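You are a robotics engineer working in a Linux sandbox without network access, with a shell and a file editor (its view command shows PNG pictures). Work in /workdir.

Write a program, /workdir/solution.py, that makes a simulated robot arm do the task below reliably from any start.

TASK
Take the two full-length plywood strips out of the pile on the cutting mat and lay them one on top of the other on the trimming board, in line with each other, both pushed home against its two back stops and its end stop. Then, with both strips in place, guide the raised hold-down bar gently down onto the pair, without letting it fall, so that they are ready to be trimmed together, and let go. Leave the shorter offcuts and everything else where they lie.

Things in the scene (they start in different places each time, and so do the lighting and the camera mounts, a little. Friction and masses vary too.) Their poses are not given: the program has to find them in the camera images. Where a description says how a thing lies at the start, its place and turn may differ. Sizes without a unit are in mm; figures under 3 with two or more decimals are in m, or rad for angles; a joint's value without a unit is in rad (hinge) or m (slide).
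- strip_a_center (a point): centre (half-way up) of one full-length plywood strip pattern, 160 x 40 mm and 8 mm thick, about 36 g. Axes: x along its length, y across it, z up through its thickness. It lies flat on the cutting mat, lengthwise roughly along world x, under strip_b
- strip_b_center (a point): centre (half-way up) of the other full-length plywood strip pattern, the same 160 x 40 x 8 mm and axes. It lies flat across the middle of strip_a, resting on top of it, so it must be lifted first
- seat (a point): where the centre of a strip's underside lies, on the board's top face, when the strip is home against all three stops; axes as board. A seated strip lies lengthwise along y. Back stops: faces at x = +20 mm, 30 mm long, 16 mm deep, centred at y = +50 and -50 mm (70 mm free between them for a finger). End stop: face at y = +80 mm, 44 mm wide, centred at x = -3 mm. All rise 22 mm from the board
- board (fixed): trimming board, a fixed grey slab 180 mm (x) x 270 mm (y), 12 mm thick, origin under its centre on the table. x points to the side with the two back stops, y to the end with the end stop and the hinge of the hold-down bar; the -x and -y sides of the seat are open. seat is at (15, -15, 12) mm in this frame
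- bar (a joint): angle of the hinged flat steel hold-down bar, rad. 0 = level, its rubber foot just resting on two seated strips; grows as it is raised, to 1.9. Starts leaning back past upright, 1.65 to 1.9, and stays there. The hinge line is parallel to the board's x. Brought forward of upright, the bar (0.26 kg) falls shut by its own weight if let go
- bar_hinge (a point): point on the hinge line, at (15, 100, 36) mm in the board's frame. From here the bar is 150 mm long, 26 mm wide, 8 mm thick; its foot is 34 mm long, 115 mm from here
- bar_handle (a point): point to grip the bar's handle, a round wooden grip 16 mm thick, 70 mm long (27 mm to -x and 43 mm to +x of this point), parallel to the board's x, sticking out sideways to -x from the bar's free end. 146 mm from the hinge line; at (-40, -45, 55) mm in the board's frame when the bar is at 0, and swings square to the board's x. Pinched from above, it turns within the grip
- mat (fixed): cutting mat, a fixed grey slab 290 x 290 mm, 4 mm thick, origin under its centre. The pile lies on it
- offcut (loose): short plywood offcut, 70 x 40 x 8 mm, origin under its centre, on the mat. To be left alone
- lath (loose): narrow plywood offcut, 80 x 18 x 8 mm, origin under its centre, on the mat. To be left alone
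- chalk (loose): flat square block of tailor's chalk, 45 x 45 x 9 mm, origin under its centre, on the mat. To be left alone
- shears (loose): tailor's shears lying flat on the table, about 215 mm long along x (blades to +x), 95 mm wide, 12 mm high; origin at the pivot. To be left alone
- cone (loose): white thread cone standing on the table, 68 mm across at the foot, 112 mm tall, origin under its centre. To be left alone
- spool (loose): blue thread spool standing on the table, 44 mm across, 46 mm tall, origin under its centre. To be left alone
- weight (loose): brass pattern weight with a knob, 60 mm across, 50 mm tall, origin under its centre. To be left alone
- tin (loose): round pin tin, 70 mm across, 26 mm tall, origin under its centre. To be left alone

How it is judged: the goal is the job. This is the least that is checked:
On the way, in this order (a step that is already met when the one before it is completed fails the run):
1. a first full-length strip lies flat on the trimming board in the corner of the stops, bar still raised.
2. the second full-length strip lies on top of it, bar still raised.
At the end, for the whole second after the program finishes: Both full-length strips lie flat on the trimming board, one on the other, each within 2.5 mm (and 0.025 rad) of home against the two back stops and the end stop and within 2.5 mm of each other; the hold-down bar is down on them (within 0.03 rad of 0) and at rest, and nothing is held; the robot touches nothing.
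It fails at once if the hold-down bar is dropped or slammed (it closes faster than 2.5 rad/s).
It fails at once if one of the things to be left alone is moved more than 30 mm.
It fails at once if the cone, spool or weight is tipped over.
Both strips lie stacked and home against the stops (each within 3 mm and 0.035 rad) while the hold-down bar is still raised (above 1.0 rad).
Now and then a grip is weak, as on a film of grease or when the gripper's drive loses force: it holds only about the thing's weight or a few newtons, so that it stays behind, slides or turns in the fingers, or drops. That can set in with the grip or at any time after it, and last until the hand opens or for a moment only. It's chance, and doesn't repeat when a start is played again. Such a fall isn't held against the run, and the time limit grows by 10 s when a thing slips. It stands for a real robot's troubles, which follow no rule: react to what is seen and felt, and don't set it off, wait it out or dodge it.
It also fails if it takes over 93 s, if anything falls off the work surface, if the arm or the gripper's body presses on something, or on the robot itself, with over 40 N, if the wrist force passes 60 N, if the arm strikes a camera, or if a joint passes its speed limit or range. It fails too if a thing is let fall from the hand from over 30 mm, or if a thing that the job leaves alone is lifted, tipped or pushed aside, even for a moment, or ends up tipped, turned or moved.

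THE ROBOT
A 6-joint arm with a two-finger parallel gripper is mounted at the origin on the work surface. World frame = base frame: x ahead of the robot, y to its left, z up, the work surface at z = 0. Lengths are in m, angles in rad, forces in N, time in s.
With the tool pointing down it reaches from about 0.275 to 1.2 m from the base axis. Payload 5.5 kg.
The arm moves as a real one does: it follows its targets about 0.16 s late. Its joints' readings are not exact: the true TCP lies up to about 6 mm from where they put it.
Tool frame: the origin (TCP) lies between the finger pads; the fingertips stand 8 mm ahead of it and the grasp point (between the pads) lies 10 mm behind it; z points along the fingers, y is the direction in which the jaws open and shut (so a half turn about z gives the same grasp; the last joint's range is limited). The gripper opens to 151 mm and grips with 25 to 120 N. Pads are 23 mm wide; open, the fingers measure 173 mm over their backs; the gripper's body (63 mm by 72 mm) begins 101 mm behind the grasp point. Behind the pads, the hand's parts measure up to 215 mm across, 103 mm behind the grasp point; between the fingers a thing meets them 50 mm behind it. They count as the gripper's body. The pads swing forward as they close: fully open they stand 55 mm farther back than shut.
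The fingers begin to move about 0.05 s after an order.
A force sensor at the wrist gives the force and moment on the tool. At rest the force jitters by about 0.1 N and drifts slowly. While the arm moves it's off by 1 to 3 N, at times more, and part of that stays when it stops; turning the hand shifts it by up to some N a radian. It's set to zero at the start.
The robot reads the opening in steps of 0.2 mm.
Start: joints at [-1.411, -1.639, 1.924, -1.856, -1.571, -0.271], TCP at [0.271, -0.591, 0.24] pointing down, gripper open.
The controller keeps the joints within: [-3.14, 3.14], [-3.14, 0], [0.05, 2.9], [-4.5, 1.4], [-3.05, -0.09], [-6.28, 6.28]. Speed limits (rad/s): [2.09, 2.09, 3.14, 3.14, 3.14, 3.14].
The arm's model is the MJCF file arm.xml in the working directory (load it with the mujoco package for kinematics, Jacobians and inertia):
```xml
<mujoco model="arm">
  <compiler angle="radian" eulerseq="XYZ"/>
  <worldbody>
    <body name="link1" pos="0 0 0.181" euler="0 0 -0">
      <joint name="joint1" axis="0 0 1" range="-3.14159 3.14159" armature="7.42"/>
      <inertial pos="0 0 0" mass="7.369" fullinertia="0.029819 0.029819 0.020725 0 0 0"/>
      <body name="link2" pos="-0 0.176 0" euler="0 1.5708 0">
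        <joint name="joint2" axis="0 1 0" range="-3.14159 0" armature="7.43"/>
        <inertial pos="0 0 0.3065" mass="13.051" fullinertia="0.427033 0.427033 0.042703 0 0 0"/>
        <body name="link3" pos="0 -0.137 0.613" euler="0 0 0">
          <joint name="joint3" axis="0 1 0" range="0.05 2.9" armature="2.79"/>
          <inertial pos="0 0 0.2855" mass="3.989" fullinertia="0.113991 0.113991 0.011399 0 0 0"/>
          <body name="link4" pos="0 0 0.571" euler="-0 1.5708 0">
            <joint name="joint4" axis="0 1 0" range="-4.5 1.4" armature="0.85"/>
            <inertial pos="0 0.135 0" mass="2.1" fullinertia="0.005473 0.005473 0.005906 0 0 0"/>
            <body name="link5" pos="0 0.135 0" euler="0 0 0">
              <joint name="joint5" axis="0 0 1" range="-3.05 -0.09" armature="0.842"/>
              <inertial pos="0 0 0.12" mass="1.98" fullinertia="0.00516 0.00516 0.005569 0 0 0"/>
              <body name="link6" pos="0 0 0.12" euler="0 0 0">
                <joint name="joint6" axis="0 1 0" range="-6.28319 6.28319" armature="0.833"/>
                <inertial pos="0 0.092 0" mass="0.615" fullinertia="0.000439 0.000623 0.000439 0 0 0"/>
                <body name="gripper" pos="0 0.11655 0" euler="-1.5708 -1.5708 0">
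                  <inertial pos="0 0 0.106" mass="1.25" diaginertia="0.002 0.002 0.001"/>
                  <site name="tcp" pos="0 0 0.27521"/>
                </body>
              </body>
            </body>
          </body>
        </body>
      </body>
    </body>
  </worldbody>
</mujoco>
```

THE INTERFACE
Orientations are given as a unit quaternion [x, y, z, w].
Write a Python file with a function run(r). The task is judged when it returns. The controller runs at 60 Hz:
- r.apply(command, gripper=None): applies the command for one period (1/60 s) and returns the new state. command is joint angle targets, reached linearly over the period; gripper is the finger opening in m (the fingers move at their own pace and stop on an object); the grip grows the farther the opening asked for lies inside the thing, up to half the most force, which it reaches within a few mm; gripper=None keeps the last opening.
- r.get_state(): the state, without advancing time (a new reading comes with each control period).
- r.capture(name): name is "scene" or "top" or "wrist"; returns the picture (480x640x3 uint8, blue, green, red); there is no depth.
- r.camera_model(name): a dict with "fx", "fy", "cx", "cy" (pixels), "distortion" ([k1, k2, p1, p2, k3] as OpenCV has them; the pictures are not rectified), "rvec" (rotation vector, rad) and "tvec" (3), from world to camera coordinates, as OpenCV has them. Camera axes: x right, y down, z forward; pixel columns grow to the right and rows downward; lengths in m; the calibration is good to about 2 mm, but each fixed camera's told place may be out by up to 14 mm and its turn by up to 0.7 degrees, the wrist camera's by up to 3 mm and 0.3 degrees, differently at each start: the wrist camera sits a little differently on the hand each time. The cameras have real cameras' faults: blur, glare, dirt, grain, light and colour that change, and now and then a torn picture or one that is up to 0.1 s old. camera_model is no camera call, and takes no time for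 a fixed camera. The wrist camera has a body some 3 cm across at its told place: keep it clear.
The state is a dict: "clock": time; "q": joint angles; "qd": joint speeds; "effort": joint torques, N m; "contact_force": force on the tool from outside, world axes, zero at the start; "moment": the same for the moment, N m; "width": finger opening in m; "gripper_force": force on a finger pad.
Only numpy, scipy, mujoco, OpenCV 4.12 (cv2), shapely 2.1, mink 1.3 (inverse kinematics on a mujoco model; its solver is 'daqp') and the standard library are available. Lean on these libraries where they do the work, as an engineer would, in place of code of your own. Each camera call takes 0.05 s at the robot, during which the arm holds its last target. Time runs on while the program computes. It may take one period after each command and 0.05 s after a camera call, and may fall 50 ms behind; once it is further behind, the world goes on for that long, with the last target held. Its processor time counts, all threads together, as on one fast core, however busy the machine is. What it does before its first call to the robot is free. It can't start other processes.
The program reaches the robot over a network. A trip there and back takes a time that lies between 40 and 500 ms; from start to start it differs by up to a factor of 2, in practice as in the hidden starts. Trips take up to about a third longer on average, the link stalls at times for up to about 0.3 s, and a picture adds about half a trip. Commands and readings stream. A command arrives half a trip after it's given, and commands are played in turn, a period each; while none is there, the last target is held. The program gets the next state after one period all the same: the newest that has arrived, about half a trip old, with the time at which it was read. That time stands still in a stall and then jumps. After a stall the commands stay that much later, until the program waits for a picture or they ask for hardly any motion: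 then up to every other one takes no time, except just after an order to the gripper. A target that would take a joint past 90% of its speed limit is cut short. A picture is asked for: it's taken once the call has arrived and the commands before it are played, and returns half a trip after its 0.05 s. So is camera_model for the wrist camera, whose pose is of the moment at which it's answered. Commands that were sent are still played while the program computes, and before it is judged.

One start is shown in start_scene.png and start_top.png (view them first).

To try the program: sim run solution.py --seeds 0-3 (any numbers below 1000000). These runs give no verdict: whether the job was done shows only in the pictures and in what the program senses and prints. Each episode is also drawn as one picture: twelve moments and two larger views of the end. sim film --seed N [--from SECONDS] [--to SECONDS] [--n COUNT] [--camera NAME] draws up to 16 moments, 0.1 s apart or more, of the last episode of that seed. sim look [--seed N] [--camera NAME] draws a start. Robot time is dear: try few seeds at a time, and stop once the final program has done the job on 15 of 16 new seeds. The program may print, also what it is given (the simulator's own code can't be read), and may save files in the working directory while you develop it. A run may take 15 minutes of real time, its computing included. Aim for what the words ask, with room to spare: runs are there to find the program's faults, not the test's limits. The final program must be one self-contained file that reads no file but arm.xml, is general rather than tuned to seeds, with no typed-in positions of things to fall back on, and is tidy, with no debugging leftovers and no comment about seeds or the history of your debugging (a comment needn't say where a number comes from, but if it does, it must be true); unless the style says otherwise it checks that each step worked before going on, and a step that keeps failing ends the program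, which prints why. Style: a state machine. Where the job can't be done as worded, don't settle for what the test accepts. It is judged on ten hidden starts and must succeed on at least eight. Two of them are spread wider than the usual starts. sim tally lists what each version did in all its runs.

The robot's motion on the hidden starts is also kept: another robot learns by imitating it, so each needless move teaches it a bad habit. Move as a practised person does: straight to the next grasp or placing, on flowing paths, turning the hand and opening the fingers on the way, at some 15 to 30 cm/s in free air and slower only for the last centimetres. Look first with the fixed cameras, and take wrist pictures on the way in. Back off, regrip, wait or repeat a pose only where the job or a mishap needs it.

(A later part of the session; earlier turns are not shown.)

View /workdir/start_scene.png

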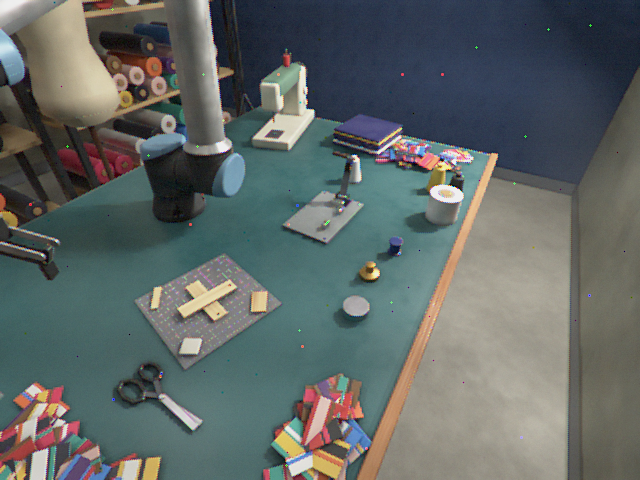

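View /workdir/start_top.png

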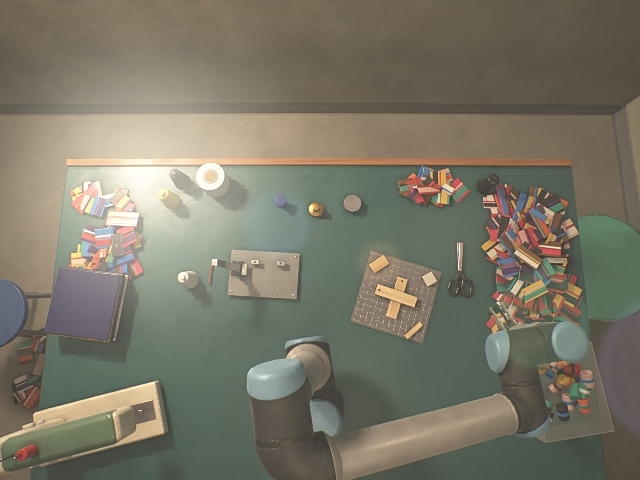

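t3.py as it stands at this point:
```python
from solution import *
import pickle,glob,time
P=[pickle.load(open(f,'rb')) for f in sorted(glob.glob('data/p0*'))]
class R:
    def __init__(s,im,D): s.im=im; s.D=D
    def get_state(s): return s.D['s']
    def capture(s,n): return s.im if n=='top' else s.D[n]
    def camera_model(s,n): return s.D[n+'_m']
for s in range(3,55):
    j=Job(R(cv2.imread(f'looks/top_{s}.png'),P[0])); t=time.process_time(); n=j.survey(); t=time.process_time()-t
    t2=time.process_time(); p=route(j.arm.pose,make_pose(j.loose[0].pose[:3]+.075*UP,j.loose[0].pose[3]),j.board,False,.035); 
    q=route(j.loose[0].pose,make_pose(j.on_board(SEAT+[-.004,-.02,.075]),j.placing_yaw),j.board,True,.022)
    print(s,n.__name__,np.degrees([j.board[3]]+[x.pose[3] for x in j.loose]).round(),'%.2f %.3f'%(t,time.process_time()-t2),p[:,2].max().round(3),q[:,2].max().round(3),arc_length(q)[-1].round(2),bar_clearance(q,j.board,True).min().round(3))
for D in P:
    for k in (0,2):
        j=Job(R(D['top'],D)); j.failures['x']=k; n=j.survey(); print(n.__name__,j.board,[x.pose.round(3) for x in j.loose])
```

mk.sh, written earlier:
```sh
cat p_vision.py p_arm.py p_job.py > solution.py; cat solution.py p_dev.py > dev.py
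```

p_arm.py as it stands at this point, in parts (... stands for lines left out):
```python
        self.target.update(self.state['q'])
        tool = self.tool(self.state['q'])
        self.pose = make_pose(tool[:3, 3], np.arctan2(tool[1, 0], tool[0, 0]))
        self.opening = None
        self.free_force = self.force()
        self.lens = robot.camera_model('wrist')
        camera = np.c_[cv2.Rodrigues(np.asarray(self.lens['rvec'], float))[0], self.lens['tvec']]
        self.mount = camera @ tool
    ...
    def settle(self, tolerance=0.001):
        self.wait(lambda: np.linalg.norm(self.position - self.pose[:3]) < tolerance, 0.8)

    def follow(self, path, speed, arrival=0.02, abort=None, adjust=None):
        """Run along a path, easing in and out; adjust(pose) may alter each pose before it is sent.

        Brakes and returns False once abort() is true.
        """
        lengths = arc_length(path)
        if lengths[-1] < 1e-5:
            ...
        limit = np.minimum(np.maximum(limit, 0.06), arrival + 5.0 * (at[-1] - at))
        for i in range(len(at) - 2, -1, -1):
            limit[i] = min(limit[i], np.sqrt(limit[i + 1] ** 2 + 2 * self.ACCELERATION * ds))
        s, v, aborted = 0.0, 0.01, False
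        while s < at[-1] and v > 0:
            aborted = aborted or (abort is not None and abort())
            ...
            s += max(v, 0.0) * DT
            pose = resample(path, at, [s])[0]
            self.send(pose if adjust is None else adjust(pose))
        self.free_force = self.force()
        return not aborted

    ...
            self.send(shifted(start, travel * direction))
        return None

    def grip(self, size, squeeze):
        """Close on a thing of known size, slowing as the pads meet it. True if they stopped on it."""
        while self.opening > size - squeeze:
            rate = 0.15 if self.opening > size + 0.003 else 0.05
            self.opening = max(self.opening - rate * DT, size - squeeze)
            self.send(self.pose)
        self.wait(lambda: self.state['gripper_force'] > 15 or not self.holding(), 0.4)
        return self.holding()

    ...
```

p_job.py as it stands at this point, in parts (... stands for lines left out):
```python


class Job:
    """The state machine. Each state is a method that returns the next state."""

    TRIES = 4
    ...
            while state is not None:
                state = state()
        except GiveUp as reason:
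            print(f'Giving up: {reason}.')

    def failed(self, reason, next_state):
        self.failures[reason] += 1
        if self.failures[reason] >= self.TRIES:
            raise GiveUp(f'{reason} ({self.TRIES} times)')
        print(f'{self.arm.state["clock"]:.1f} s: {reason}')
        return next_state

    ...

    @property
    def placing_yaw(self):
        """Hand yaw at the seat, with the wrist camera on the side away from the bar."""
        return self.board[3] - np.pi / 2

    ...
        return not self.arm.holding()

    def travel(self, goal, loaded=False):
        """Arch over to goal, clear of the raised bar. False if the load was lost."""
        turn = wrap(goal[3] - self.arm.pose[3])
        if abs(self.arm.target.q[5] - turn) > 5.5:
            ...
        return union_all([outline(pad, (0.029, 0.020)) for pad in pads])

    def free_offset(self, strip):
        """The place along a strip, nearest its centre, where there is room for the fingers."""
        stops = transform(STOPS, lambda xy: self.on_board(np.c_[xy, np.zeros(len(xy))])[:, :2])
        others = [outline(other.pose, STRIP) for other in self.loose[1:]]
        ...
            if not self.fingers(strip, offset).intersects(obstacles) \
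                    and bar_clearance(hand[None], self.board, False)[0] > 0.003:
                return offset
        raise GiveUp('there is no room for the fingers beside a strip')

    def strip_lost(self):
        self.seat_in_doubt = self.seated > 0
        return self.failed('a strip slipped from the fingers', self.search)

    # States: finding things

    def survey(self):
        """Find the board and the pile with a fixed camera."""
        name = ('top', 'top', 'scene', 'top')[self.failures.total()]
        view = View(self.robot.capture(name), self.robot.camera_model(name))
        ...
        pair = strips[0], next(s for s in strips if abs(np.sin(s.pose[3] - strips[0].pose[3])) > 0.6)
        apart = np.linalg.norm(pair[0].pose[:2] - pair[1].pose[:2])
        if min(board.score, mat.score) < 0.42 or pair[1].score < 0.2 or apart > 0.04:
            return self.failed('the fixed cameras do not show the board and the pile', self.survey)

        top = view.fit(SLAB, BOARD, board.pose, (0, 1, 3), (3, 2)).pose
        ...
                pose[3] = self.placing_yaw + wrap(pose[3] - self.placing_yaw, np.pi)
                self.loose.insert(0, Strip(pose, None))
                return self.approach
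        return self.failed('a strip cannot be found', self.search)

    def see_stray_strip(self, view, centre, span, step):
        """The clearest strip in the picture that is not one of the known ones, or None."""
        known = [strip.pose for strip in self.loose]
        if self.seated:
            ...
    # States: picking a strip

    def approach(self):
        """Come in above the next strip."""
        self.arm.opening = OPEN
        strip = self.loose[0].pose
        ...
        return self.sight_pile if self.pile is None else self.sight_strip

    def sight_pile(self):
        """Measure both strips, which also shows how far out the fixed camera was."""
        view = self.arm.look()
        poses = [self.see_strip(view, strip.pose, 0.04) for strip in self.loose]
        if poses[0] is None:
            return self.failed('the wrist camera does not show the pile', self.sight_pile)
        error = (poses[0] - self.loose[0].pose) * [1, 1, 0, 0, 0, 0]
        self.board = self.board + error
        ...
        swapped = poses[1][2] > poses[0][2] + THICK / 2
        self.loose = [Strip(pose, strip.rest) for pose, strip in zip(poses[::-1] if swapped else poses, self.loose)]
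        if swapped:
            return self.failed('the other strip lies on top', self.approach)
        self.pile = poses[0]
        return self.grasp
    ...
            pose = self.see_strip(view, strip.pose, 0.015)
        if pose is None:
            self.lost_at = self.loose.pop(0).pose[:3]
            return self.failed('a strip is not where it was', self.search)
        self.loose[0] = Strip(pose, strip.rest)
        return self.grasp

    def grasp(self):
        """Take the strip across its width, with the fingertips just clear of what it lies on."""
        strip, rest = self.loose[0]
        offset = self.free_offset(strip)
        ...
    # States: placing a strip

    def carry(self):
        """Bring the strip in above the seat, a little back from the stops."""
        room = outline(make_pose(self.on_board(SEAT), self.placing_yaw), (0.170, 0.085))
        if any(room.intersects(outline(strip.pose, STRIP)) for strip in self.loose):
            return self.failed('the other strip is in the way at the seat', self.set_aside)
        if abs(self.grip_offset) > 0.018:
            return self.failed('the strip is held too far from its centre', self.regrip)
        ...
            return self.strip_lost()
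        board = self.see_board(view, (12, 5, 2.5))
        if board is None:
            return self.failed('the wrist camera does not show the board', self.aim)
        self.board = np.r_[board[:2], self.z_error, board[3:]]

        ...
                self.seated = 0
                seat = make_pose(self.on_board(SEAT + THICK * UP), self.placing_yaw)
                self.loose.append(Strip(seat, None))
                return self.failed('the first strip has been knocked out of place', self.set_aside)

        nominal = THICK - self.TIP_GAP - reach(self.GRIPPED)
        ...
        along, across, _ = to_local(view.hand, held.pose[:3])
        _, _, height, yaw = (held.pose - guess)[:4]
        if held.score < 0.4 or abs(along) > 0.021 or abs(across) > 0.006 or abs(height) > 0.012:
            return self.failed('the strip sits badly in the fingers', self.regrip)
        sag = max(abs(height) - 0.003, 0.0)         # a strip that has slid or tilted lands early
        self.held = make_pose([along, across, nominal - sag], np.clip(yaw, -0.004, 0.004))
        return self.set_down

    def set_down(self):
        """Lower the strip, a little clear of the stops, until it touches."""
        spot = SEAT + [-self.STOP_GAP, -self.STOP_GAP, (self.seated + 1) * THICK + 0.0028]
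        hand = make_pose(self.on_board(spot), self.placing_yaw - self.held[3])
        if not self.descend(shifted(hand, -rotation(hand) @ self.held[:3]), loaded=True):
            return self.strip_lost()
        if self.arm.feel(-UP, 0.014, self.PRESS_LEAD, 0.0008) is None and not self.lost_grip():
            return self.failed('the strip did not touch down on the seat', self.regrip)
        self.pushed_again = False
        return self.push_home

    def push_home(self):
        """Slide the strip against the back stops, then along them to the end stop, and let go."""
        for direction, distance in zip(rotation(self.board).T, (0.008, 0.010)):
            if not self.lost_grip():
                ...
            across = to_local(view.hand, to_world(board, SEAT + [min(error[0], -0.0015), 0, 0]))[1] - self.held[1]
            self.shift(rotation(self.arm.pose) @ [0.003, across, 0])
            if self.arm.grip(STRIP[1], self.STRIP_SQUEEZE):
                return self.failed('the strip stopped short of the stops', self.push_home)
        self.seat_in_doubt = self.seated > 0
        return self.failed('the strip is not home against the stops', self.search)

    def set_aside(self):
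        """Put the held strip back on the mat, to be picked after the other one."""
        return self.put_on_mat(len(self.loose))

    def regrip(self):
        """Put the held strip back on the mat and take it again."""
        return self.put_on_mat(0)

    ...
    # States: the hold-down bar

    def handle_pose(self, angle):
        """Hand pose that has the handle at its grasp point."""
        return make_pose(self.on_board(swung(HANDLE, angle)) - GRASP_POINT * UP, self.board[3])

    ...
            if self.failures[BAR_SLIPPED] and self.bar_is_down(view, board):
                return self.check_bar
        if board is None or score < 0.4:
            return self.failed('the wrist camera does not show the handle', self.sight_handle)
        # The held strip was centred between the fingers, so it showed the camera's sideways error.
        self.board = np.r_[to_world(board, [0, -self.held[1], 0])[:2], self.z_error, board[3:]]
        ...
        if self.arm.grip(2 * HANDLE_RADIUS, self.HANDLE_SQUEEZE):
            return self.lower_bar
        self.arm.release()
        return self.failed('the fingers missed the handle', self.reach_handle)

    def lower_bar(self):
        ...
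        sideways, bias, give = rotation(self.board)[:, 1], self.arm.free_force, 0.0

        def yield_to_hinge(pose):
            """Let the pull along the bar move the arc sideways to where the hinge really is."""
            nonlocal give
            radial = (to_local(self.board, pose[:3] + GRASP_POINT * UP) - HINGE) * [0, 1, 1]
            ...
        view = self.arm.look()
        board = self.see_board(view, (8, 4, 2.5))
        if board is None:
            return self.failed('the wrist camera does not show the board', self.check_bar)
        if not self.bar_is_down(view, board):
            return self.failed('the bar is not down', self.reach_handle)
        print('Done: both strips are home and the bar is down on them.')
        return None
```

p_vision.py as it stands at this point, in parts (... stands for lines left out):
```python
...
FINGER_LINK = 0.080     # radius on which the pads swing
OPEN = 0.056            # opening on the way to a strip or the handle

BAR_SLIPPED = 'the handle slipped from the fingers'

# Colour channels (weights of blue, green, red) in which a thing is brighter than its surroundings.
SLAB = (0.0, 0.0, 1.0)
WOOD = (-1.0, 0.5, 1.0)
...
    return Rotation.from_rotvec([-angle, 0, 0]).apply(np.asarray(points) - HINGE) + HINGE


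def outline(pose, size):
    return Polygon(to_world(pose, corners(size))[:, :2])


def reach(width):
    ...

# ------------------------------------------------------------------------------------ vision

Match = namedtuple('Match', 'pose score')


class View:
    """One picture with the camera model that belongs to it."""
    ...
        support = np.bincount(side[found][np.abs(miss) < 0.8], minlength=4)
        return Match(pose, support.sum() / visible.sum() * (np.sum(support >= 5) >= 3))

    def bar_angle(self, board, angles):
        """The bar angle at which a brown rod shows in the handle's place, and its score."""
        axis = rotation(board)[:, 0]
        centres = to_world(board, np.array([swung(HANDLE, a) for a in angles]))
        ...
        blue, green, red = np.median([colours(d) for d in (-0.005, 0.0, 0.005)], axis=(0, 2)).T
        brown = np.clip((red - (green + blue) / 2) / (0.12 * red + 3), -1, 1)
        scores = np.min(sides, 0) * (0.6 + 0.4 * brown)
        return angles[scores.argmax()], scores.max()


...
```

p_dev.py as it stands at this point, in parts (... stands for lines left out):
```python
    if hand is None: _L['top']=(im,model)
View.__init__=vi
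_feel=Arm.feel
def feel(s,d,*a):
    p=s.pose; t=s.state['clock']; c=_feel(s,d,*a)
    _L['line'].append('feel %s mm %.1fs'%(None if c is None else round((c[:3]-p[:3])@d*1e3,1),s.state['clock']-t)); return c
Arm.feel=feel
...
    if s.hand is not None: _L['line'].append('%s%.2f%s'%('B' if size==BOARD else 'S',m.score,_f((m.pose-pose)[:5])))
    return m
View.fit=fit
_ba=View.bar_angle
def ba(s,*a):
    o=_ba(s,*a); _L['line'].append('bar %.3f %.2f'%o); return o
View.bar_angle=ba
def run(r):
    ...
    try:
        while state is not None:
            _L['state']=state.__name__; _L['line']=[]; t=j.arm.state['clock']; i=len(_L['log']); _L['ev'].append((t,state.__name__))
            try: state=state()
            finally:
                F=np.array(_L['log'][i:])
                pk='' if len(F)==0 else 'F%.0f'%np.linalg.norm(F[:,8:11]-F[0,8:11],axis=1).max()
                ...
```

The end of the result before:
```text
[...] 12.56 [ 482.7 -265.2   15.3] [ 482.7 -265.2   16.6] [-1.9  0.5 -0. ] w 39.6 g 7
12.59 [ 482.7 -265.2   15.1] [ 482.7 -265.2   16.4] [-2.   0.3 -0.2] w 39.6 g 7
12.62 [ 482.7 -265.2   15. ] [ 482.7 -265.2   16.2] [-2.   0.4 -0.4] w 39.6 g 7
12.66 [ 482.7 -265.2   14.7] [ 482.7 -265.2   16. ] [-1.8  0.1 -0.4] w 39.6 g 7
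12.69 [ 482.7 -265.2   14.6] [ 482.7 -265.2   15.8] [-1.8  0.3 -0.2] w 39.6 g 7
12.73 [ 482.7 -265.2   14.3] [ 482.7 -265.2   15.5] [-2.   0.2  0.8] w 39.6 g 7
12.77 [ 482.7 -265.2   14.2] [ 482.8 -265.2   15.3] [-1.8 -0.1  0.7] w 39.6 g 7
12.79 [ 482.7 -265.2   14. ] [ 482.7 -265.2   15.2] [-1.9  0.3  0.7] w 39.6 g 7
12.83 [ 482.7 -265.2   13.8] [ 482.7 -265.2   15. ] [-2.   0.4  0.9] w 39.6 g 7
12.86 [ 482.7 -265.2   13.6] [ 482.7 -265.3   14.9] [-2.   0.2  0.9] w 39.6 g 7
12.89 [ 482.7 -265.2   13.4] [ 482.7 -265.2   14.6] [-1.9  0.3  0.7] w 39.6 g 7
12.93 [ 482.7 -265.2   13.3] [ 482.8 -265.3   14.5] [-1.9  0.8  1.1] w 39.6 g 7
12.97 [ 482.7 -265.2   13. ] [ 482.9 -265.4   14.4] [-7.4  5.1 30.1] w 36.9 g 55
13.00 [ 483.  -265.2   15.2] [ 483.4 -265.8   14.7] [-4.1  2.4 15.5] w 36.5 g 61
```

```bash
cd /workdir; python - <<'E'
def sub(s,a,b):
    assert s.count(a)>=1,a
    return s.replace(a,b)
s=open('p_arm.py').read()
s=sub(s,'''abort=None, adjust=None):
        """Run along a path, easing in and out; adjust(pose) may alter each pose before it is sent.

        Brakes and returns False once abort() is true.
        """''','''loaded=False, adjust=None):
        """Run along a path, easing in and out; adjust(pose) may alter each pose before it is sent.

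        If a load slips out, the hand opens and brakes without sinking onto it, and False is returned.
        """''')
a=s.index("        s, v, aborted = "); b=s.index("    def feel(")
s=s[:a]+'''        s, v, lost = 0.0, 0.01, False
        while s < at[-1] and v > 0:
            lost = lost or (loaded and not self.holding())
            v = min(v + (-1.5 if lost else 1) * self.ACCELERATION * DT, np.interp(s, at, limit))
            s += max(v, 0.0) * DT
            pose = resample(path, at, [s])[0]
            if adjust is not None:
                pose = adjust(pose)
            if lost:
                self.opening = OPEN
                pose[2] = max(pose[2], self.pose[2], self.position[2])
            elif loaded:
                self.load_place = self.position
            self.send(pose)
        self.free_force = self.force()
        return not lost

'''+s[b:]
s=sub(s,"        self.opening = None\n","        self.opening = None\n        self.load_place = None      # where the hand last had hold of something\n")
s=sub(s,"        self.wait(lambda: self.state['gripper_force'] > 15","        self.load_place = self.position\n        self.wait(lambda: self.state['gripper_force'] > 15")
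s=sub(s,"        self.free_force = self.force()\n        self.lens","        self.free_force = self.force()      # as read at the end of the last move, before any contact\n        self.lens")
s=sub(s,'''    def grip(self''','''    def press(self, distance, rest, down=-UP, firmness=1.0):
        """Feel downwards. The arm is stiff that way, the more so the nearer the hand is to its base."""
        return self.feel(down, distance, firmness * 0.0024 * np.hypot(*self.pose[:2]), rest)

    def grip(self''')
open('p_arm.py','w').write(s)
E
cat > p_job.py <<'E'

# ----------------------------------------------------------------------------------- the job

class GiveUp(Exception):
    pass


Strip = namedtuple('Strip', 'pose rest')    # pose of the top face; height it rests at, if known


class Job:
    """The state machine. Each state is a method that returns the next state."""

    TRIES = 4
    FREE_SPEED, LOADED_SPEED, NEAR_SPEED = 0.30, 0.27, 0.15
    STRIP_SQUEEZE = 0.006
    HANDLE_SQUEEZE = 0.0028     # light, as the handle has to turn in the grip
    GRIPPED = 0.036             # opening read with a strip gripped
    TIP_GAP = 0.0012            # gripping fingertips above a strip's underside
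    STOP_GAP = 0.0035           # a strip is set down this far from the stops
    OFF_CENTRE = 0.018          # gripped farther from the centre, a finger would meet a back stop
    SWING = reach(GRIPPED) - reach(OPEN) + TIP_GAP      # rise from touching the floor to gripping

    def __init__(self, robot):
        self.robot = robot
        self.arm = Arm(robot)
        self.failures = Counter()
        self.repeats = 0            # how often the present state has followed itself
        self.board = None
        self.pile = None            # where the upper strip lay at the start
        self.loose = []             # strips to be picked, the next one first
        self.seated = 0
        self.z_error = None         # the arm's height reading minus the true height, found by touch
        self.sight_error = 0.0      # height seen by the wrist camera minus the arm's reading
        self.blocked = Polygon()    # places where a finger came down on something
        self.picked = None          # the strip last gripped, as it lay
        self.grip_offset = 0.0      # how far from its centre it is gripped
        self.held = None            # its pose relative to the hand
        self.lost_at = None
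        self.seat_in_doubt = False
        self.pushed_again = False
        self.bar = None

    def run(self):
        state = self.survey
        try:
            while state is not None:
                following = state()
                self.repeats = self.repeats + 1 if following == state else 0
                state = following
        except GiveUp as reason:
            print(f'Giving up: {reason}.')

    def failed(self, reason, next_state):
        self.failures[reason] += 1
        if self.failures[reason] >= self.TRIES:
            raise GiveUp(f'{reason} ({self.TRIES} times)')
        print(f'{self.arm.state["clock"]:.1f} s: {reason}')
        return next_state

    def look_again(self, state, reason):
        """Repeat a state whose picture was of no use."""
        if self.repeats + 1 >= self.TRIES:
            raise GiveUp(f'{reason} ({self.TRIES} pictures)')
        return state

    def strip_lost(self):
        self.lost_at = self.arm.load_place
        self.seat_in_doubt = self.seated > 0
        return self.failed('a strip slipped from the fingers', self.search)

    # Places and moves

    @property
    def placing_yaw(self):
        """Hand yaw at the seat, with the wrist camera on the side away from the bar."""
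        return self.board[3] - np.pi / 2

    def on_board(self, point):
        return to_world(self.board, point)

    def home(self, level):
        """Top face of a strip that is home; level 1 is the lower one."""
        return make_pose(self.on_board(SEAT + level * THICK * UP), self.placing_yaw)

    def handle_pose(self, angle):
        """Hand pose that has the handle at its grasp point."""
        return make_pose(self.on_board(swung(HANDLE, angle)) - GRASP_POINT * UP, self.board[3])

    def move_board_to(self, seen):
        self.board = np.r_[seen[:2], self.z_error, seen[3:]]

    def travel(self, goal, loaded=False):
        """Arch over to goal, clear of the raised bar. False if the load was lost."""
        turn = wrap(goal[3] - self.arm.pose[3])
        if abs(self.arm.target.q[5] - turn) > 5.5:      # the last joint would run out of range
            turn -= np.sign(turn) * 2 * np.pi
        goal = np.r_[goal[:3], self.arm.pose[3] + turn, goal[4:]]
        margin = 0.035 if self.pile is None else 0.022
        path = route(self.arm.pose, goal, self.board, loaded, margin)
        return self.arm.follow(path, self.LOADED_SPEED if loaded else self.FREE_SPEED, loaded=loaded)

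    def descend(self, goal, loaded=False):
        goal = np.r_[goal[:3], self.arm.pose[3] + wrap(goal[3] - self.arm.pose[3]), goal[4:]]
        return self.arm.follow(descent(self.arm.pose, goal), self.NEAR_SPEED, 0.015, loaded)

    def shift(self, offset, speed=NEAR_SPEED):
        self.arm.follow(np.array([self.arm.pose, shifted(self.arm.pose, offset)]), speed)

    def free_offset(self, strip):
        """The place along a strip, nearest its centre, where there is room for the fingers."""
        obstacles = [self.blocked, transform(STOPS, lambda xy: self.on_board(np.c_[xy, 0 * xy[:, 0]])[:, :2])]
        neighbours = [footprint(other, STRIP) for other in self.other_strips(self.loose[1:])]
        neighbours.append(footprint(self.board, BOARD))
        obstacles = union_all(obstacles + [n for n in neighbours if not n.intersects(footprint(strip, STRIP))])
        for offset in sorted(np.arange(-10, 11) * 0.006, key=abs):
            hand = np.r_[to_world(strip, [offset, 0, 0]), strip[3:]]
            clear_of_bar = bar_clearance(hand[None], self.board, False)[0] > 0.003
            if clear_of_bar and not finger_footprint(hand).intersects(obstacles):
                return offset
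        raise GiveUp('there is no room for the fingers beside a strip')

    def other_strips(self, loose):
        return [strip.pose for strip in loose] + [self.home(1)] * self.seated

    # What the wrist camera shows

    def convincing(self, match, score):
        """A poor match may be due to a torn picture; one that stays poor is due to the light."""
        return match.score > score - 0.08 * self.repeats

    def see_board(self, view, ranges=(8, 4, 2.5)):
        top = view.fit(SLAB, BOARD, shifted(self.board, BOARD_TOP * UP), ranges=ranges, hidden=behind_hand)
        board = shifted(top.pose, -BOARD_TOP * UP)
        return board if self.convincing(top, 0.72) and abs(board[2] - self.board[2]) < 0.015 else None

    def see_strip(self, view, guess, span, score=0.65):
        yaws = guess[3] + np.radians(np.arange(-6, 7, 3))
        rough = view.search(WOOD, STRIP, guess[:3], (span, span), yaws, 0.002)[0].pose
        match = view.fit(WOOD, STRIP, rough)
        return match.pose if self.convincing(match, score) and abs(match.pose[2] - guess[2]) < 0.015 else None

    def see_fallen_strip(self, view, guess):
        """As see_strip, for a strip of unknown height that may lie with one end up."""
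        level = view.fit(WOOD, STRIP, guess * [1, 1, 1, 1, 0, 0], ranges=(10, 5, 2.5))
        tilted = view.fit(WOOD, STRIP, level.pose, (0, 1, 2, 3, 4), (5, 2.5))
        match = tilted if abs(tilted.pose[4]) > 0.06 and tilted.score >= level.score else level
        return match.pose if self.convincing(match, 0.6) else None

    def see_stray_strip(self, view, centre, span, step):
        """The clearest strip in the picture that is not one of the known ones, or None."""
        tried, strays = [], []
        for rough in view.search(WOOD, STRIP, centre, span, np.radians(range(-90, 90, 4)), step, count=2):
            if len(tried) == 6 or any(coincide(rough.pose, pose) for pose in tried):
                continue
            tried.append(rough.pose)
            match = view.fit(WOOD, STRIP, rough.pose, ranges=(8, 4, 2.5))
            top = match.pose[2] - self.sight_error
            face = to_world(match.pose, corners(STRIP) * np.linspace(0.1, 0.7, 5)[:, None, None])
            blue, green, red = np.median(view.sample(view.project(face)), axis=(0, 1))
            wooden = red > 1.04 * blue and red > 0.95 * green
            known = any(coincide(match.pose, pose) and top < pose[2] + THICK / 2
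                        for pose in self.other_strips(self.loose))
            if self.convincing(match, 0.55) and -0.01 < top < 0.07 and wooden and not known:
                strays.append(match)
        return max(strays, key=lambda m: m.score).pose if strays else None

    # States: finding things

    def survey(self):
        """Find the board and the pile with a fixed camera."""
        name = 'scene' if self.repeats == 2 else 'top'
        view = View(self.robot.capture(name), self.robot.camera_model(name))
        ahead, span = np.array([0.55, 0.0, 0.0]), (0.27, 0.5)       # the table in front of the robot
        yaws = np.radians(range(-90, 90, 4))
        board = view.search(SLAB, BOARD, ahead + BOARD_TOP * UP, span, yaws, 0.005)[0]
        mat = view.search(SLAB, MAT, ahead + MAT_TOP * UP, span, yaws[:23], 0.005)[0]
        strips = view.search(WOOD, STRIP, mat.pose[:3] + 1.5 * THICK * UP, (0.06, 0.06), yaws, 0.004)
        pair = strips[0], next(s for s in strips if abs(np.sin(s.pose[3] - strips[0].pose[3])) > 0.6)
        crossed = np.linalg.norm(pair[0].pose[:2] - pair[1].pose[:2]) < 0.04
        if not (crossed and self.convincing(board, 0.45) and self.convincing(mat, 0.45)
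                and self.convincing(pair[1], 0.22)):
            return self.look_again(self.survey, 'the fixed cameras do not show the board and the pile')

        # The end of the board with the hinge is the less plain one.
        top = view.fit(SLAB, BOARD, board.pose, (0, 1, 3), (3, 2)).pose
        ends = [make_pose(top[:3] - BOARD_TOP * UP, top[3] + turn) for turn in (0, np.pi)]
        patch = HINGE + np.stack(np.meshgrid(*[np.linspace(-0.025, 0.025, 12)] * 2, [-0.01]), -1)[:, :, 0]
        self.board = max(ends, key=lambda end: view.sample(view.project(to_world(end, patch)), SLAB).std())

        # The lower strip lies roughly along x, and its outline is broken by the upper one.
        upper, lower = sorted(pair, key=lambda s: 0.2 * abs(np.cos(s.pose[3])) - s.score)
        for match, rest, yaw in ((upper, MAT_TOP + THICK, self.placing_yaw),
                                 (lower, MAT_TOP, self.placing_yaw - np.pi / 4)):
            guess = make_pose([*match.pose[:2], rest + THICK], yaw + wrap(match.pose[3] - yaw, np.pi))
            self.loose.append(Strip(view.fit(WOOD, STRIP, guess, (0, 1, 3), (1.5,)).pose, rest))
        return self.approach

    def search(self):
        """Look for a strip that is not where it should be, first close by, then from higher up."""
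        self.arm.release()
        between = (self.pile[:3] + self.on_board(SEAT)) / 2
        lookouts = [(self.lost_at, 0.10, (0.07, 0.07), self.arm.pose[3]),
                    (self.lost_at, 0.24, (0.15, 0.15), self.arm.pose[3]),
                    (between, 0.36, (0.22, 0.42), self.board[3])]
        for centre, height, span, yaw in lookouts[0 if self.lost_at[2] < 0.10 else 1:]:
            back = 0.0 if height < 0.2 else 0.06        # keeps the fingers out of the view
            self.travel(make_pose([centre[0] - back * np.cos(yaw), centre[1] - back * np.sin(yaw), height], yaw))
            self.arm.settle(0.003)
            step = 0.002 + height / 150
            pose = self.see_stray_strip(self.arm.look(), np.r_[centre[:2], 2 * THICK], span, step)
            if pose is None:
                continue
            halfway = yaw + wrap(self.placing_yaw - yaw) / 2
            pose[3] = halfway + wrap(pose[3] - halfway, np.pi)
            stayed = coincide(pose, self.picked.pose) and abs(pose[2] - self.picked.pose[2]) < THICK / 2
            self.loose.insert(0, Strip(pose, self.picked.rest if stayed else None))
            return self.grasp if stayed and height < 0.2 else self.approach
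        return self.failed('a strip cannot be found', self.search)

    # States: picking a strip

    def approach(self):
        """Come in above the next strip."""
        self.arm.opening = OPEN
        strip = self.loose[0].pose
        self.travel(make_pose(strip[:3] + 0.075 * UP, strip[3]))
        return self.sight_pile if self.pile is None else self.sight_strip

    def sight_pile(self):
        """Measure both strips, which also shows how far out the fixed camera was."""
        view = self.arm.look()
        upper = self.see_strip(view, self.loose[0].pose, 0.04)
        if upper is None:
            return self.look_again(self.sight_pile, 'the wrist camera does not show the pile')
        error = (upper - self.loose[0].pose)[:3]
        self.board = shifted(self.board, error * [1, 1, 0])
        expected = shifted(self.loose[1].pose, error)
        lower = self.see_strip(view, expected, 0.012, score=0.5)
        lower = expected if lower is None else lower
        if lower[2] > upper[2] + THICK / 2:
            self.loose = [Strip(lower, MAT_TOP + THICK), Strip(upper, MAT_TOP)]
            return self.failed('the other strip lies on top', self.approach)
        self.loose = [Strip(upper, MAT_TOP + THICK), Strip(lower, MAT_TOP)]
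        self.pile = upper
        return self.grasp

    def sight_strip(self):
        guess, rest = self.loose[0]
        if rest is None:
            self.arm.settle()       # its height has to come from the picture
            pose = self.see_fallen_strip(self.arm.look(), guess)
        else:
            pose = self.see_strip(self.arm.look(), guess, 0.015)
        if pose is not None:
            self.loose[0] = Strip(pose, rest)
            return self.grasp
        if self.repeats < 2:
            return self.sight_strip
        self.lost_at = self.loose.pop(0).pose[:3]
        return self.failed('a strip is not where it was', self.search)

    def grasp(self):
        """Take the strip across its width, with the fingertips just clear of what it lies on."""
        strip, rest = self.loose[0]
        self.grip_offset = self.free_offset(strip)
        # The hand pose at which the open fingertips are level with the underside, as seen.
        tips_down = np.r_[to_world(strip, [self.grip_offset, 0, reach(OPEN) - THICK]), strip[3:]]
        tips_down[2] -= self.sight_error
        if rest is None:
            in_place = self.feel_beside_fallen(tips_down)
        elif self.z_error is None:
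            in_place = self.feel_for_pile(tips_down, rest)
        else:
            tips_down[2] = rest + self.z_error + reach(OPEN)
            in_place = self.descend(shifted(tips_down, self.SWING * UP))
        if not in_place:
            return self.failed('the fingers did not come down beside the strip', self.approach)
        self.arm.settle(0.0025)
        self.picked = self.loose.pop(0)
        return self.carry if self.arm.grip(STRIP[1], self.STRIP_SQUEEZE) else self.strip_lost()

    def feel_for_pile(self, tips_down, rest):
        """Touch the lower strip once: the arm's height reading may be out by most of a strip's thickness."""
        nominal = rest + reach(OPEN)
        start = tips_down.copy()
        start[2] = np.clip(tips_down[2] + 0.003, nominal - 0.003, nominal + 0.008)
        self.descend(start)
        contact = self.arm.press(0.016, 0.0005)
        if contact is None:
            return False
        self.z_error, self.sight_error = contact[2] - nominal, tips_down[2] - contact[2]
        self.move_board_to(self.board)
        self.shift(contact[:3] + self.SWING * UP - self.arm.pose[:3])
        return True

    def feel_beside_fallen(self, tips_down):
        """Feel down past a fallen strip to the floor, but not so far as to grip the other strip too."""
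        normal = rotation(tips_down)[:, 2]
        stacked = any(np.linalg.norm((other - tips_down)[:2]) < 0.06 for other in self.other_strips(self.loose[1:]))
        self.descend(shifted(tips_down, 0.011 * normal))
        contact = self.arm.press(0.010 if stacked else 0.015, 0.0005, -normal, firmness=0.8)
        floor = self.arm.position if contact is None else contact[:3]
        if (floor - tips_down[:3]) @ normal > 0.005:
            self.blocked = self.blocked.union(finger_footprint(tips_down).buffer(-0.004))
            return False
        self.shift(floor + self.SWING * normal - self.arm.pose[:3])
        return True

    # States: placing a strip

    def carry(self):
        """Bring the strip in above the seat, a little back from the stops."""
        room = footprint(self.home(1), (0.170, 0.085))
        if any(room.intersects(footprint(strip.pose, STRIP)) for strip in self.loose):
            return self.failed('the other strip is in the way at the seat', self.set_aside)
        if abs(self.grip_offset) > self.OFF_CENTRE + 0.001:
            return self.failed('the strip had to be taken far from its centre', self.regrip)
        aside = 0.060 if self.seat_in_doubt else 0.004      # to see past the held strip if need be
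        goal = make_pose(self.on_board(SEAT + [-aside, -0.020, 0.075]), self.placing_yaw)
        return self.aim if self.travel(goal, loaded=True) else self.strip_lost()

    def aim(self):
        """Measure the board and the held strip in one picture, so that the camera's errors cancel."""
        view = self.arm.look()
        if not self.arm.holding():
            return self.strip_lost()
        board = self.see_board(view, (14, 6, 2.5))
        if board is None:
            return self.look_again(self.aim, 'the wrist camera does not show the board')
        self.move_board_to(board)

        nominal = THICK - self.TIP_GAP - reach(self.GRIPPED)
        guess = np.r_[to_world(view.hand, [-self.grip_offset, 0, nominal + self.sight_error]), view.hand[3:]]
        held = view.fit(WOOD_ON_GREY, STRIP, guess, ranges=(8, 4, 2.5))
        along, across, _ = to_local(view.hand, held.pose[:3])
        height, yaw = (held.pose - guess)[2:4]
        sits_well = (self.convincing(held, 0.5) and abs(along) < self.OFF_CENTRE + 0.004
                     and abs(across) < 0.006 and abs(height) < 0.012)
        seat_ready = not self.seat_in_doubt or is_home(seat_error(view, board, 1))
        if not (sits_well and seat_ready) and self.repeats < 2:
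            return self.aim
        self.seat_in_doubt = False
        if not seat_ready:
            self.seated = 0
            self.loose.append(Strip(self.home(1), None))
            return self.failed('the first strip has been knocked out of place', self.set_aside)
        if not sits_well:
            return self.failed('the strip sits badly in the fingers', self.regrip)
        sag = max(abs(height) - 0.003, 0.0)         # a strip that has slid or tilted lands early
        self.held = make_pose([along, across, nominal - sag], np.clip(yaw, -0.004, 0.004))
        return self.set_down

    def set_down(self):
        """Lower the strip, a little clear of the stops, until it touches."""
        spot = SEAT + [-self.STOP_GAP, -self.STOP_GAP, (self.seated + 1) * THICK + 0.0028]
        hand = make_pose(self.on_board(spot), self.placing_yaw - self.held[3])
        if not self.descend(shifted(hand, -rotation(hand) @ self.held[:3]), loaded=True):
            return self.strip_lost()
        if self.arm.press(0.016, 0.0008) is None and self.arm.holding():
            return self.failed('the strip did not touch down on the seat', self.regrip)
        self.pushed_again = False
        return self.push_home

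    def push_home(self):
        """Slide the strip against the back stops, then along them to the end stop, and let go."""
        for direction, distance in zip(rotation(self.board).T, (0.008, 0.010)):
            if self.arm.holding():
                self.arm.feel(direction, distance, lead=0.0028, rest=-0.0004)
        if not self.arm.holding():
            return self.strip_lost()
        self.arm.release()
        return self.check_seat

    def check_seat(self):
        """Confirm that the strip just let go lies home."""
        view = self.arm.look()
        board = self.see_board(view)
        error = None if board is None else seat_error(view, board, self.seated + 1)
        if is_home(error):
            self.move_board_to(board)
            self.seated += 1
            return self.approach if self.seated < 2 else self.reach_handle
        if self.repeats < 2:
            return self.check_seat
        if error is not None and not self.pushed_again:
            # It still lies between the fingers: take hold of it there.
            self.pushed_again = True
            centre = to_local(view.hand, to_world(board, SEAT + [min(error[0], -0.0015), error[1], 0]))
            self.shift(rotation(self.arm.pose) @ ((centre - self.held[:3]) * [1, 1, 0]))
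            if self.arm.grip(STRIP[1], self.STRIP_SQUEEZE):
                return self.failed('the strip stopped short of the stops', self.push_home)
        self.lost_at = self.arm.position
        self.seat_in_doubt = self.seated > 0
        return self.failed('the strip is not home against the stops', self.search)

    def set_aside(self):
        """Put the held strip back on the mat, to be picked after the other one."""
        return self.put_on_mat(len(self.loose))

    def regrip(self):
        """Put the held strip back on the mat and take it again."""
        return self.put_on_mat(0)

    def put_on_mat(self, place_in_queue):
        layers = 1 + sum(footprint(s.pose, STRIP).intersects(footprint(self.pile, STRIP)) for s in self.loose)
        top = np.r_[self.pile[:2], MAT_TOP + self.z_error + layers * THICK, self.pile[3:]]
        hand = make_pose(to_world(top, [self.grip_offset, 0, 0.006]), top[3])
        if not (self.travel(shifted(hand, 0.04 * UP), loaded=True) and self.descend(hand, loaded=True)):
            return self.strip_lost()
        self.arm.press(0.012, 0.0008)
        self.arm.release()
        self.loose.insert(place_in_queue, Strip(top, None))
        return self.approach

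    # States: the hold-down bar

    def reach_handle(self):
        self.travel(shifted(self.handle_pose(np.mean(BAR_RAISED)), 0.065 * UP))
        return self.sight_handle

    def sight_handle(self):
        view = self.arm.look()
        board = self.see_board(view, (10, 5, 2.5))
        if board is not None:
            if self.bar is not None and bar_is_down(view, board):
                return self.done
            handle = view.find_handle(board, RAISED_ANGLES)
            if self.convincing(handle, 0.5):
                self.bar = handle.angle
                # The held strip was centred between the fingers, so it showed the camera's sideways error.
                self.move_board_to(np.r_[to_world(board, [0, -self.held[1], 0]), board[3:]])
                return self.grasp_handle
        return self.look_again(self.sight_handle, 'the wrist camera does not show the handle')

    def grasp_handle(self):
        self.descend(self.handle_pose(self.bar))
        self.arm.settle(0.004)
        if self.arm.grip(2 * HANDLE_RADIUS, self.HANDLE_SQUEEZE):
            return self.lower_bar
        self.arm.release()
        return self.failed('the fingers missed the handle', self.reach_handle)

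    def lower_bar(self):
        """Swing the bar down along its arc, feel its foot land on the strips, and let go."""
        path = np.array([self.handle_pose(angle) for angle in np.linspace(self.bar, 0.09, 60)])
        path[:, 3] = self.arm.pose[3]
        sideways, bias, give = rotation(self.board)[:, 1], self.arm.free_force, 0.0

        def yield_to_hinge(pose):
            """Let the pull along the bar move the arc sideways to where the hinge really is."""
            nonlocal give
            radial = (to_local(self.board, pose[:3] + GRASP_POINT * UP) - HINGE) * [0, 1, 1]
            radial = rotation(self.board) @ radial / np.linalg.norm(radial)
            pull = (self.arm.state['contact_force'] - bias) @ radial
            give = np.clip(give + 0.0004 * pull * (radial @ sideways) * DT, -0.005, 0.005)
            return shifted(pose, give * sideways)

        if self.arm.follow(path, self.NEAR_SPEED, 0.015, loaded=True, adjust=yield_to_hinge):
            down = self.handle_pose(0)[:3] - path[-1, :3]
            self.arm.press(0.022, 0.0, down / np.linalg.norm(down), firmness=1.4)
            self.arm.release()
            following = self.check_bar
        else:
            self.arm.release()
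            if self.arm.pose[2] > self.handle_pose(0.9)[2]:     # the bar may still be up
                return self.failed('the handle slipped from the fingers', self.reach_handle)
            following = self.failed('the handle slipped from the fingers', self.check_bar)
        self.shift(0.08 * UP, self.FREE_SPEED)
        return following

    def check_bar(self):
        view = self.arm.look()
        board = self.see_board(view, (10, 5, 2.5))
        if board is not None and bar_is_down(view, board):
            return self.done
        return self.check_bar if self.repeats < 2 else self.failed('the bar is not down', self.reach_handle)

    def done(self):
        print(f'{self.arm.state["clock"]:.1f} s: both strips are home and the bar is down on them')


def run(r):
    Job(r).run()
E
python - <<'E'
def sub(s,a,b):
    assert s.count(a)>=1,a
    return s.replace(a,b)
s=open('/workdir/p_vision.py').read()
s=sub(s,"\n\nBAR_SLIPPED = 'the handle slipped from the fingers'","")
s=sub(s,'''def outline(pose, size):
    return Polygon(to_world(pose, corners(size))[:, :2])
''','''def footprint(pose, size):
    return Polygon(to_world(pose, corners(size))[:, :2])


def finger_footprint(hand):
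    """Ground that the open fingers need."""
    pads = [make_pose(to_world(hand, [0, side * 0.031, 0]), hand[3]) for side in (-1, 1)]
    return union_all([footprint(pad, (0.029, 0.020)) for pad in pads])


def coincide(a, b):
    """Whether two strip poses are about the same, seen from above."""
    return np.linalg.norm(a[:2] - b[:2]) < 0.015 and abs(wrap(a[3] - b[3], np.pi)) < 0.2
''')
s=sub(s,"Match = namedtuple('Match', 'pose score')\n","Match = namedtuple('Match', 'pose score')\nHandleMatch = namedtuple('HandleMatch', 'angle score')\n")
s=sub(s,"def bar_angle(","def find_handle(")
s=sub(s,"The bar angle at which a brown rod shows in the handle's place, and its score.","The bar angle at which the handle's place looks most like a brown rod.")
s=sub(s,"return angles[scores.argmax()], scores.max()","return HandleMatch(angles[scores.argmax()], scores.max())")
s+='''
def seat_error(view, board, level):
    """How far (x, y, yaw on the board) the strip at level 1 or 2 is from home; None if not seen."""
    home = make_pose(to_world(board, SEAT + level * THICK * UP), board[3] - np.pi / 2)
    match = view.fit(WOOD_ON_GREY, STRIP, home, (0, 1, 3), (8, 4, 2.5))
    if match.score < 0.4:
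        return None
    return np.r_[(to_local(board, match.pose[:3]) - SEAT)[:2], match.pose[3] - home[3]]


def is_home(error):
    return error is not None and np.hypot(*error[:2]) < 0.002 and abs(error[2]) < 0.018


def bar_is_down(view, board):
    down, raised = (view.find_handle(board, angles).score for angles in (DOWN_ANGLES, RAISED_ANGLES))
    return down > max(raised, 0.4)

'''
open('/workdir/p_vision.py','w').write(s)
s=open('/workdir/p_dev.py').read()
s=s.replace("View.bar_angle","View.find_handle").replace("def feel(s,d,*a):","def feel(s,d,*a,**k):").replace("_feel(s,d,*a)","_feel(s,d,*a,**k)")
s=s.replace("            try: state=state()\n","            try:\n                nx=state(); j.repeats=j.repeats+1 if nx==state else 0; state=nx\n")
open('/workdir/p_dev.py','w').write(s)
E
sh mk.sh; python t3.py | awk '{print $2}' | sort | uniq -c; python t3.py | head -52 | cut -c1-40 | awk '{printf "%s | ", $0}'
cat >> mk.sh <<'E'
mkf(){ (cat dev.py inj.py; echo "FAULTS=[$2]") > dev_$1.py; }
E
. ./mk.sh
mkf a "(lambda j,s,p: s=='carry' and j.seated==0 and p[1]<.13,14),(lambda j,s,p: s=='set_down' and j.seated==1 and p[2]<.06,14)"
mkf b "(lambda j,s,p: s=='carry' and j.seated==1 and p[1]>-.045,14)"
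mkf c "(lambda j,s,p: s=='push_home' and j.seated==0,75),(lambda j,s,p: s=='carry' and j.seated==1 and p[2]>.1,14)"
(sim run dev_a.py --seeds 19 > a.log &  sim run dev_b.py --seeds 21 > b.log & sim run dev_c.py --seeds 29 > c.log ; wait); cat a.log b.log c.log | cut -c1-330
```

```text
      6 approach
3 approach [  -1. -105. -190.] 0.20 0.01 | 4 approach [  -9.  -84. -192.] 0.22 0.00 | 5 approach [  -4.  -96. -184.] 0.19 0.01 | 6 approach [  -4. -114. -205.] 0.18 0.00 | 7 approach [  -7.  -90. -205.] 0.18 0.01 | 8 approach [   2. -110. -202.] 0.18 0.00 | seed 19: stopped at 11.06 s: the force at the wrist passed 60 N (11.06 s, 0.16 s of it while the program computed)
  peaks (forces smoothed over 0.04 s; joint_speed as a share of its limit): {'wrist_N': 67.75, 'joint_speed': 0.35}
  printed:
      0.0 survey  
      0.0 approach F3 
      3.8 sight_pile  S0.94[-0.6  0.1 -3.4 -1.3  0. ] | S0.80[-0.2  0.2  0.7 -1.2  0. ]
      4.1 grasp F22 feel 3.3 mm 0.9s
       INJECT 0 8.3 [  9.4 128.7 243.3]
    9.0 s: a strip slipped from the fingers
      6.4 carry F19 
      9.0 search F4 S0.92[  1.7   4.6 -16.1  -0.2   0. ] | S0.93[ -3.3   4.7 -16.   11.8   0. ] | S0.94[ -5.1   5.2 -15.9 -12.2   0. ] | S0.35[ -0.6  10.4 -33.4   0.6   0. ] | S0.00[  4.3   6.5 -14.6 -11.9   0. ] | S0.94[ 13.    1.6 -16.3 -12.2   0. ]
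     10.4 approach F27 
    tag 485_203 zerr -3.7 sight 0.3 held None
seed 19 drawn, picture: /workdir/pics/film_17_19.png
1 run
seed 21: ran (37.52 s, 0.15 s of it while the program computed)
  peaks (forces smoothed over 0.04 s; joint_speed as a share of its limit): {'wrist_N': 23.86, 'joint_speed': 0.43}
  printed:
      0.0 survey  
      0.0 approach F2 
      2.6 sight_pile  S1.00[ 1.   1.  -2.3  0.1  0. ] | S0.75[ 0.8  0.8 -0.2  0.1  0. ]
      2.8 grasp F22 feel 4.5 mm 1.0s
      5.2 carry F18 
      8.1 aim  B1.00[-2.  -8.2 -1.8 -0.1  0. ] | S0.66[-0.   0.4 -1.6  0.1  0. ]
      8.3 set_down F10 feel 2.0 mm 0.7s
      9.8 push_home F17 feel 4.1 mm 0.5s | feel 4.0 mm 0.5s
     11.0 check_seat  B1.00[ 0.   0.4 -0.5  0.1  0. ] | S0.73[ 0.4 -0.1  0.  -0.1  0. ]
     11.1 approach F4 
     14.0 sight_strip  S1.00[-0.9  0.5  0.5  0.3  0. ]
     14.1 grasp F16 
       INJECT 0 17.9 [ 13.3 -43.  112.5]
     15.3 carry F21 
    18.5 s: a strip slipped from the fingers
     18.3 aim  
     18.5 search F1 S1.00[ 0.7 -1.2  8.5 -0.3  0. ] | S0.00[-1.8  0.5 -4.8  4.5  0. ] | S0.19[ -1.6  -0.2 -19.3  -4.5   0. ] | S0.00[-0.3 -1.3  7.7 -1.2  0. ] | S0.00[-2.3  5.  -7.9 -0.1  0. ] | S0.31[-0.5 -1.7  9.   5.3  0. ]
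     19.3 approach F1 
     19.6 sight_strip F1 S1.00[0.2 0.1 0.2 0.  0. ] | S0.99[ 0.1  0.3 -2.9 -0.1  1.9]
     20.0 grasp F13 feel None mm 2.6s
     23.9 carry F18 
     25.0 aim  B1.00[ 0.2 -0.8 -1.6  0.3  0. ] | S0.81[ 0.   0.8 -2.4 -0.1  0. ] | S0.61[ 0.3 -0.6  0.  -0.3  0. ]
     25.1 set_down F13 feel 2.1 mm 0.7s
     26.9 push_home F19 feel 3.8 mm 0.5s | feel 4.7 mm 0.6s
     28.1 check_seat  B1.00[-0.2  0.7 -0.4 -0.3  0. ] | S0.81[ 0.2 -0.7  0.   0.3  0. ]
     28.3 reach_handle F4 
     30.3 sight_handle  B0.96[ 4.2 -0.2  2.5  0.1  0. ] | bar 1.752 0.66
     30.4 grasp_handle F7 
     31.7 lower_bar F20 feel 6.2 mm 1.4s
     36.0 check_bar  B0.94[-0.6  1.5 -1.6  0.1  0. ] | bar 0.010 0.80 | bar 1.736 0.04
    36.2 s: both strips are home and the bar is down on them
     36.2 done  
    tag 554_277 zerr -3.8 sight 1.5 held [17.2 -0.1  0.9 -0.1  0.   0. ]
seed 21 drawn, picture: /workdir/pics/film_18_21.png
1 run
seed 29: ran (37.83 s, 0.12 s of it while the program computed)
  peaks (forces smoothed over 0.04 s; joint_speed as a share of its limit): {'wrist_N': 50.19, 'joint_speed': 0.4}
  printed:
      0.0 survey  
      0.0 approach F4 
      3.0 sight_pile  S0.95[-0.1 -0.3  0.8 -0.5  0. ] | S0.82[-0.4 -0.3 -0.7 -0.7  0. ]
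      3.1 grasp F18 feel 7.6 mm 1.5s
      5.9 carry F18 
      8.2 aim  B0.99[ 0.2  1.5  1.  -0.6  0. ] | S0.66[ 0.2  0.4 -2.5  0.3  0. ]
      8.4 set_down F10 feel 1.9 mm 0.9s
       INJECT 0 10.1 [ 11.6 -18.9  20.9]
     10.1 push_home F48 feel 5.7 mm 0.6s | feel 7.4 mm 0.8s
     11.7 check_seat  B0.93[-0.3 -0.2  0.7 -0.1  0. ] | S0.52[ 0.3 -0.3  0.  -0.1  0. ]
     11.8 approach F6 
     14.0 sight_strip  S1.00[ 0.4 -0.6  0.9  0.3  0. ]
     14.1 grasp F19 
       INJECT 1 15.8 [ 218.  -320.3  101.1]
    16.5 s: a strip slipped from the fingers
     15.3 carry F23 
     16.5 search F4 S1.00[ 0.5  2.4 -5.  -1.7  0. ] | S0.65[  2.8   6.8 -11.1   6.3   0. ] | S1.00[ 6.2 -3.4 -5.  10.2  0. ] | S0.64[-0.5  1.1 -7.1  1.8  0. ] | S0.68[ 1.6 -6.5  9.1  0.1  0. ] | S0.42[-9.7  1.1 11.5  3.4  0. ]
     17.7 approach F3 
     19.0 sight_strip F1 S1.00[ 0.3  1.   0.3 -0.1  0. ] | S1.00[-0.3 -0.2  2.7 -0.  -1.7]
     19.3 grasp F24 feel 9.4 mm 2.3s
     23.0 carry F17 
     25.3 aim  B0.98[ 0.6 -0.3  0.8  0.3  0. ] | S0.80[ 0.2  0.7 -3.2 -0.1  0. ] | S0.67[ 0.6 -0.5  0.  -0.5  0. ]
     25.4 set_down F10 feel 2.0 mm 0.7s
     27.1 push_home F19 feel 2.9 mm 0.4s | feel 3.9 mm 0.5s
     28.2 check_seat  B0.84[-0.6  0.4  0.6 -0.2  0. ] | S0.64[-0.  -0.4  0.   0.5  0. ]
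     28.3 reach_handle F10 
     30.4 sight_handle  B0.95[ 1.8 -1.1  2.2  0.1  0. ] | bar 1.784 0.72
     30.5 grasp_handle F6 
     31.8 lower_bar F22 feel 7.7 mm 1.7s
     36.4 check_bar  B0.98[-1.   1.9 -0.   0.1  0. ] | bar -0.040 0.81 | bar 1.720 0.07
    36.5 s: both strips are home and the bar is down on them
     36.5 done  
    tag 584_88 zerr -3.8 sight 4.6 held [-0.7  0.1  0.7 -0.1  0.   0. ]
seed 29 drawn, picture: /workdir/pics/film_19_29.png
1 run
Traceback (most recent call last):
  File "/workdir/t3.py", line 11, in <module>
    t2=time.process_time(); p=route(j.arm.pose,make_pose(j.loose[0].pose[:3]+.075*UP,j.loose[0].pose[3]),j.board,False,.035);
                                                         ~~~~~~~^^^
IndexError: list index out of range
Traceback (most recent call last):
  File "/workdir/t3.py", line 11, in <module>
    t2=time.process_time(); p=route(j.arm.pose,make_pose(j.loose[0].pose[:3]+.075*UP,j.loose[0].pose[3]),j.board,False,.035);
                                                         ~~~~~~~^^^
IndexError: list index out of range
```

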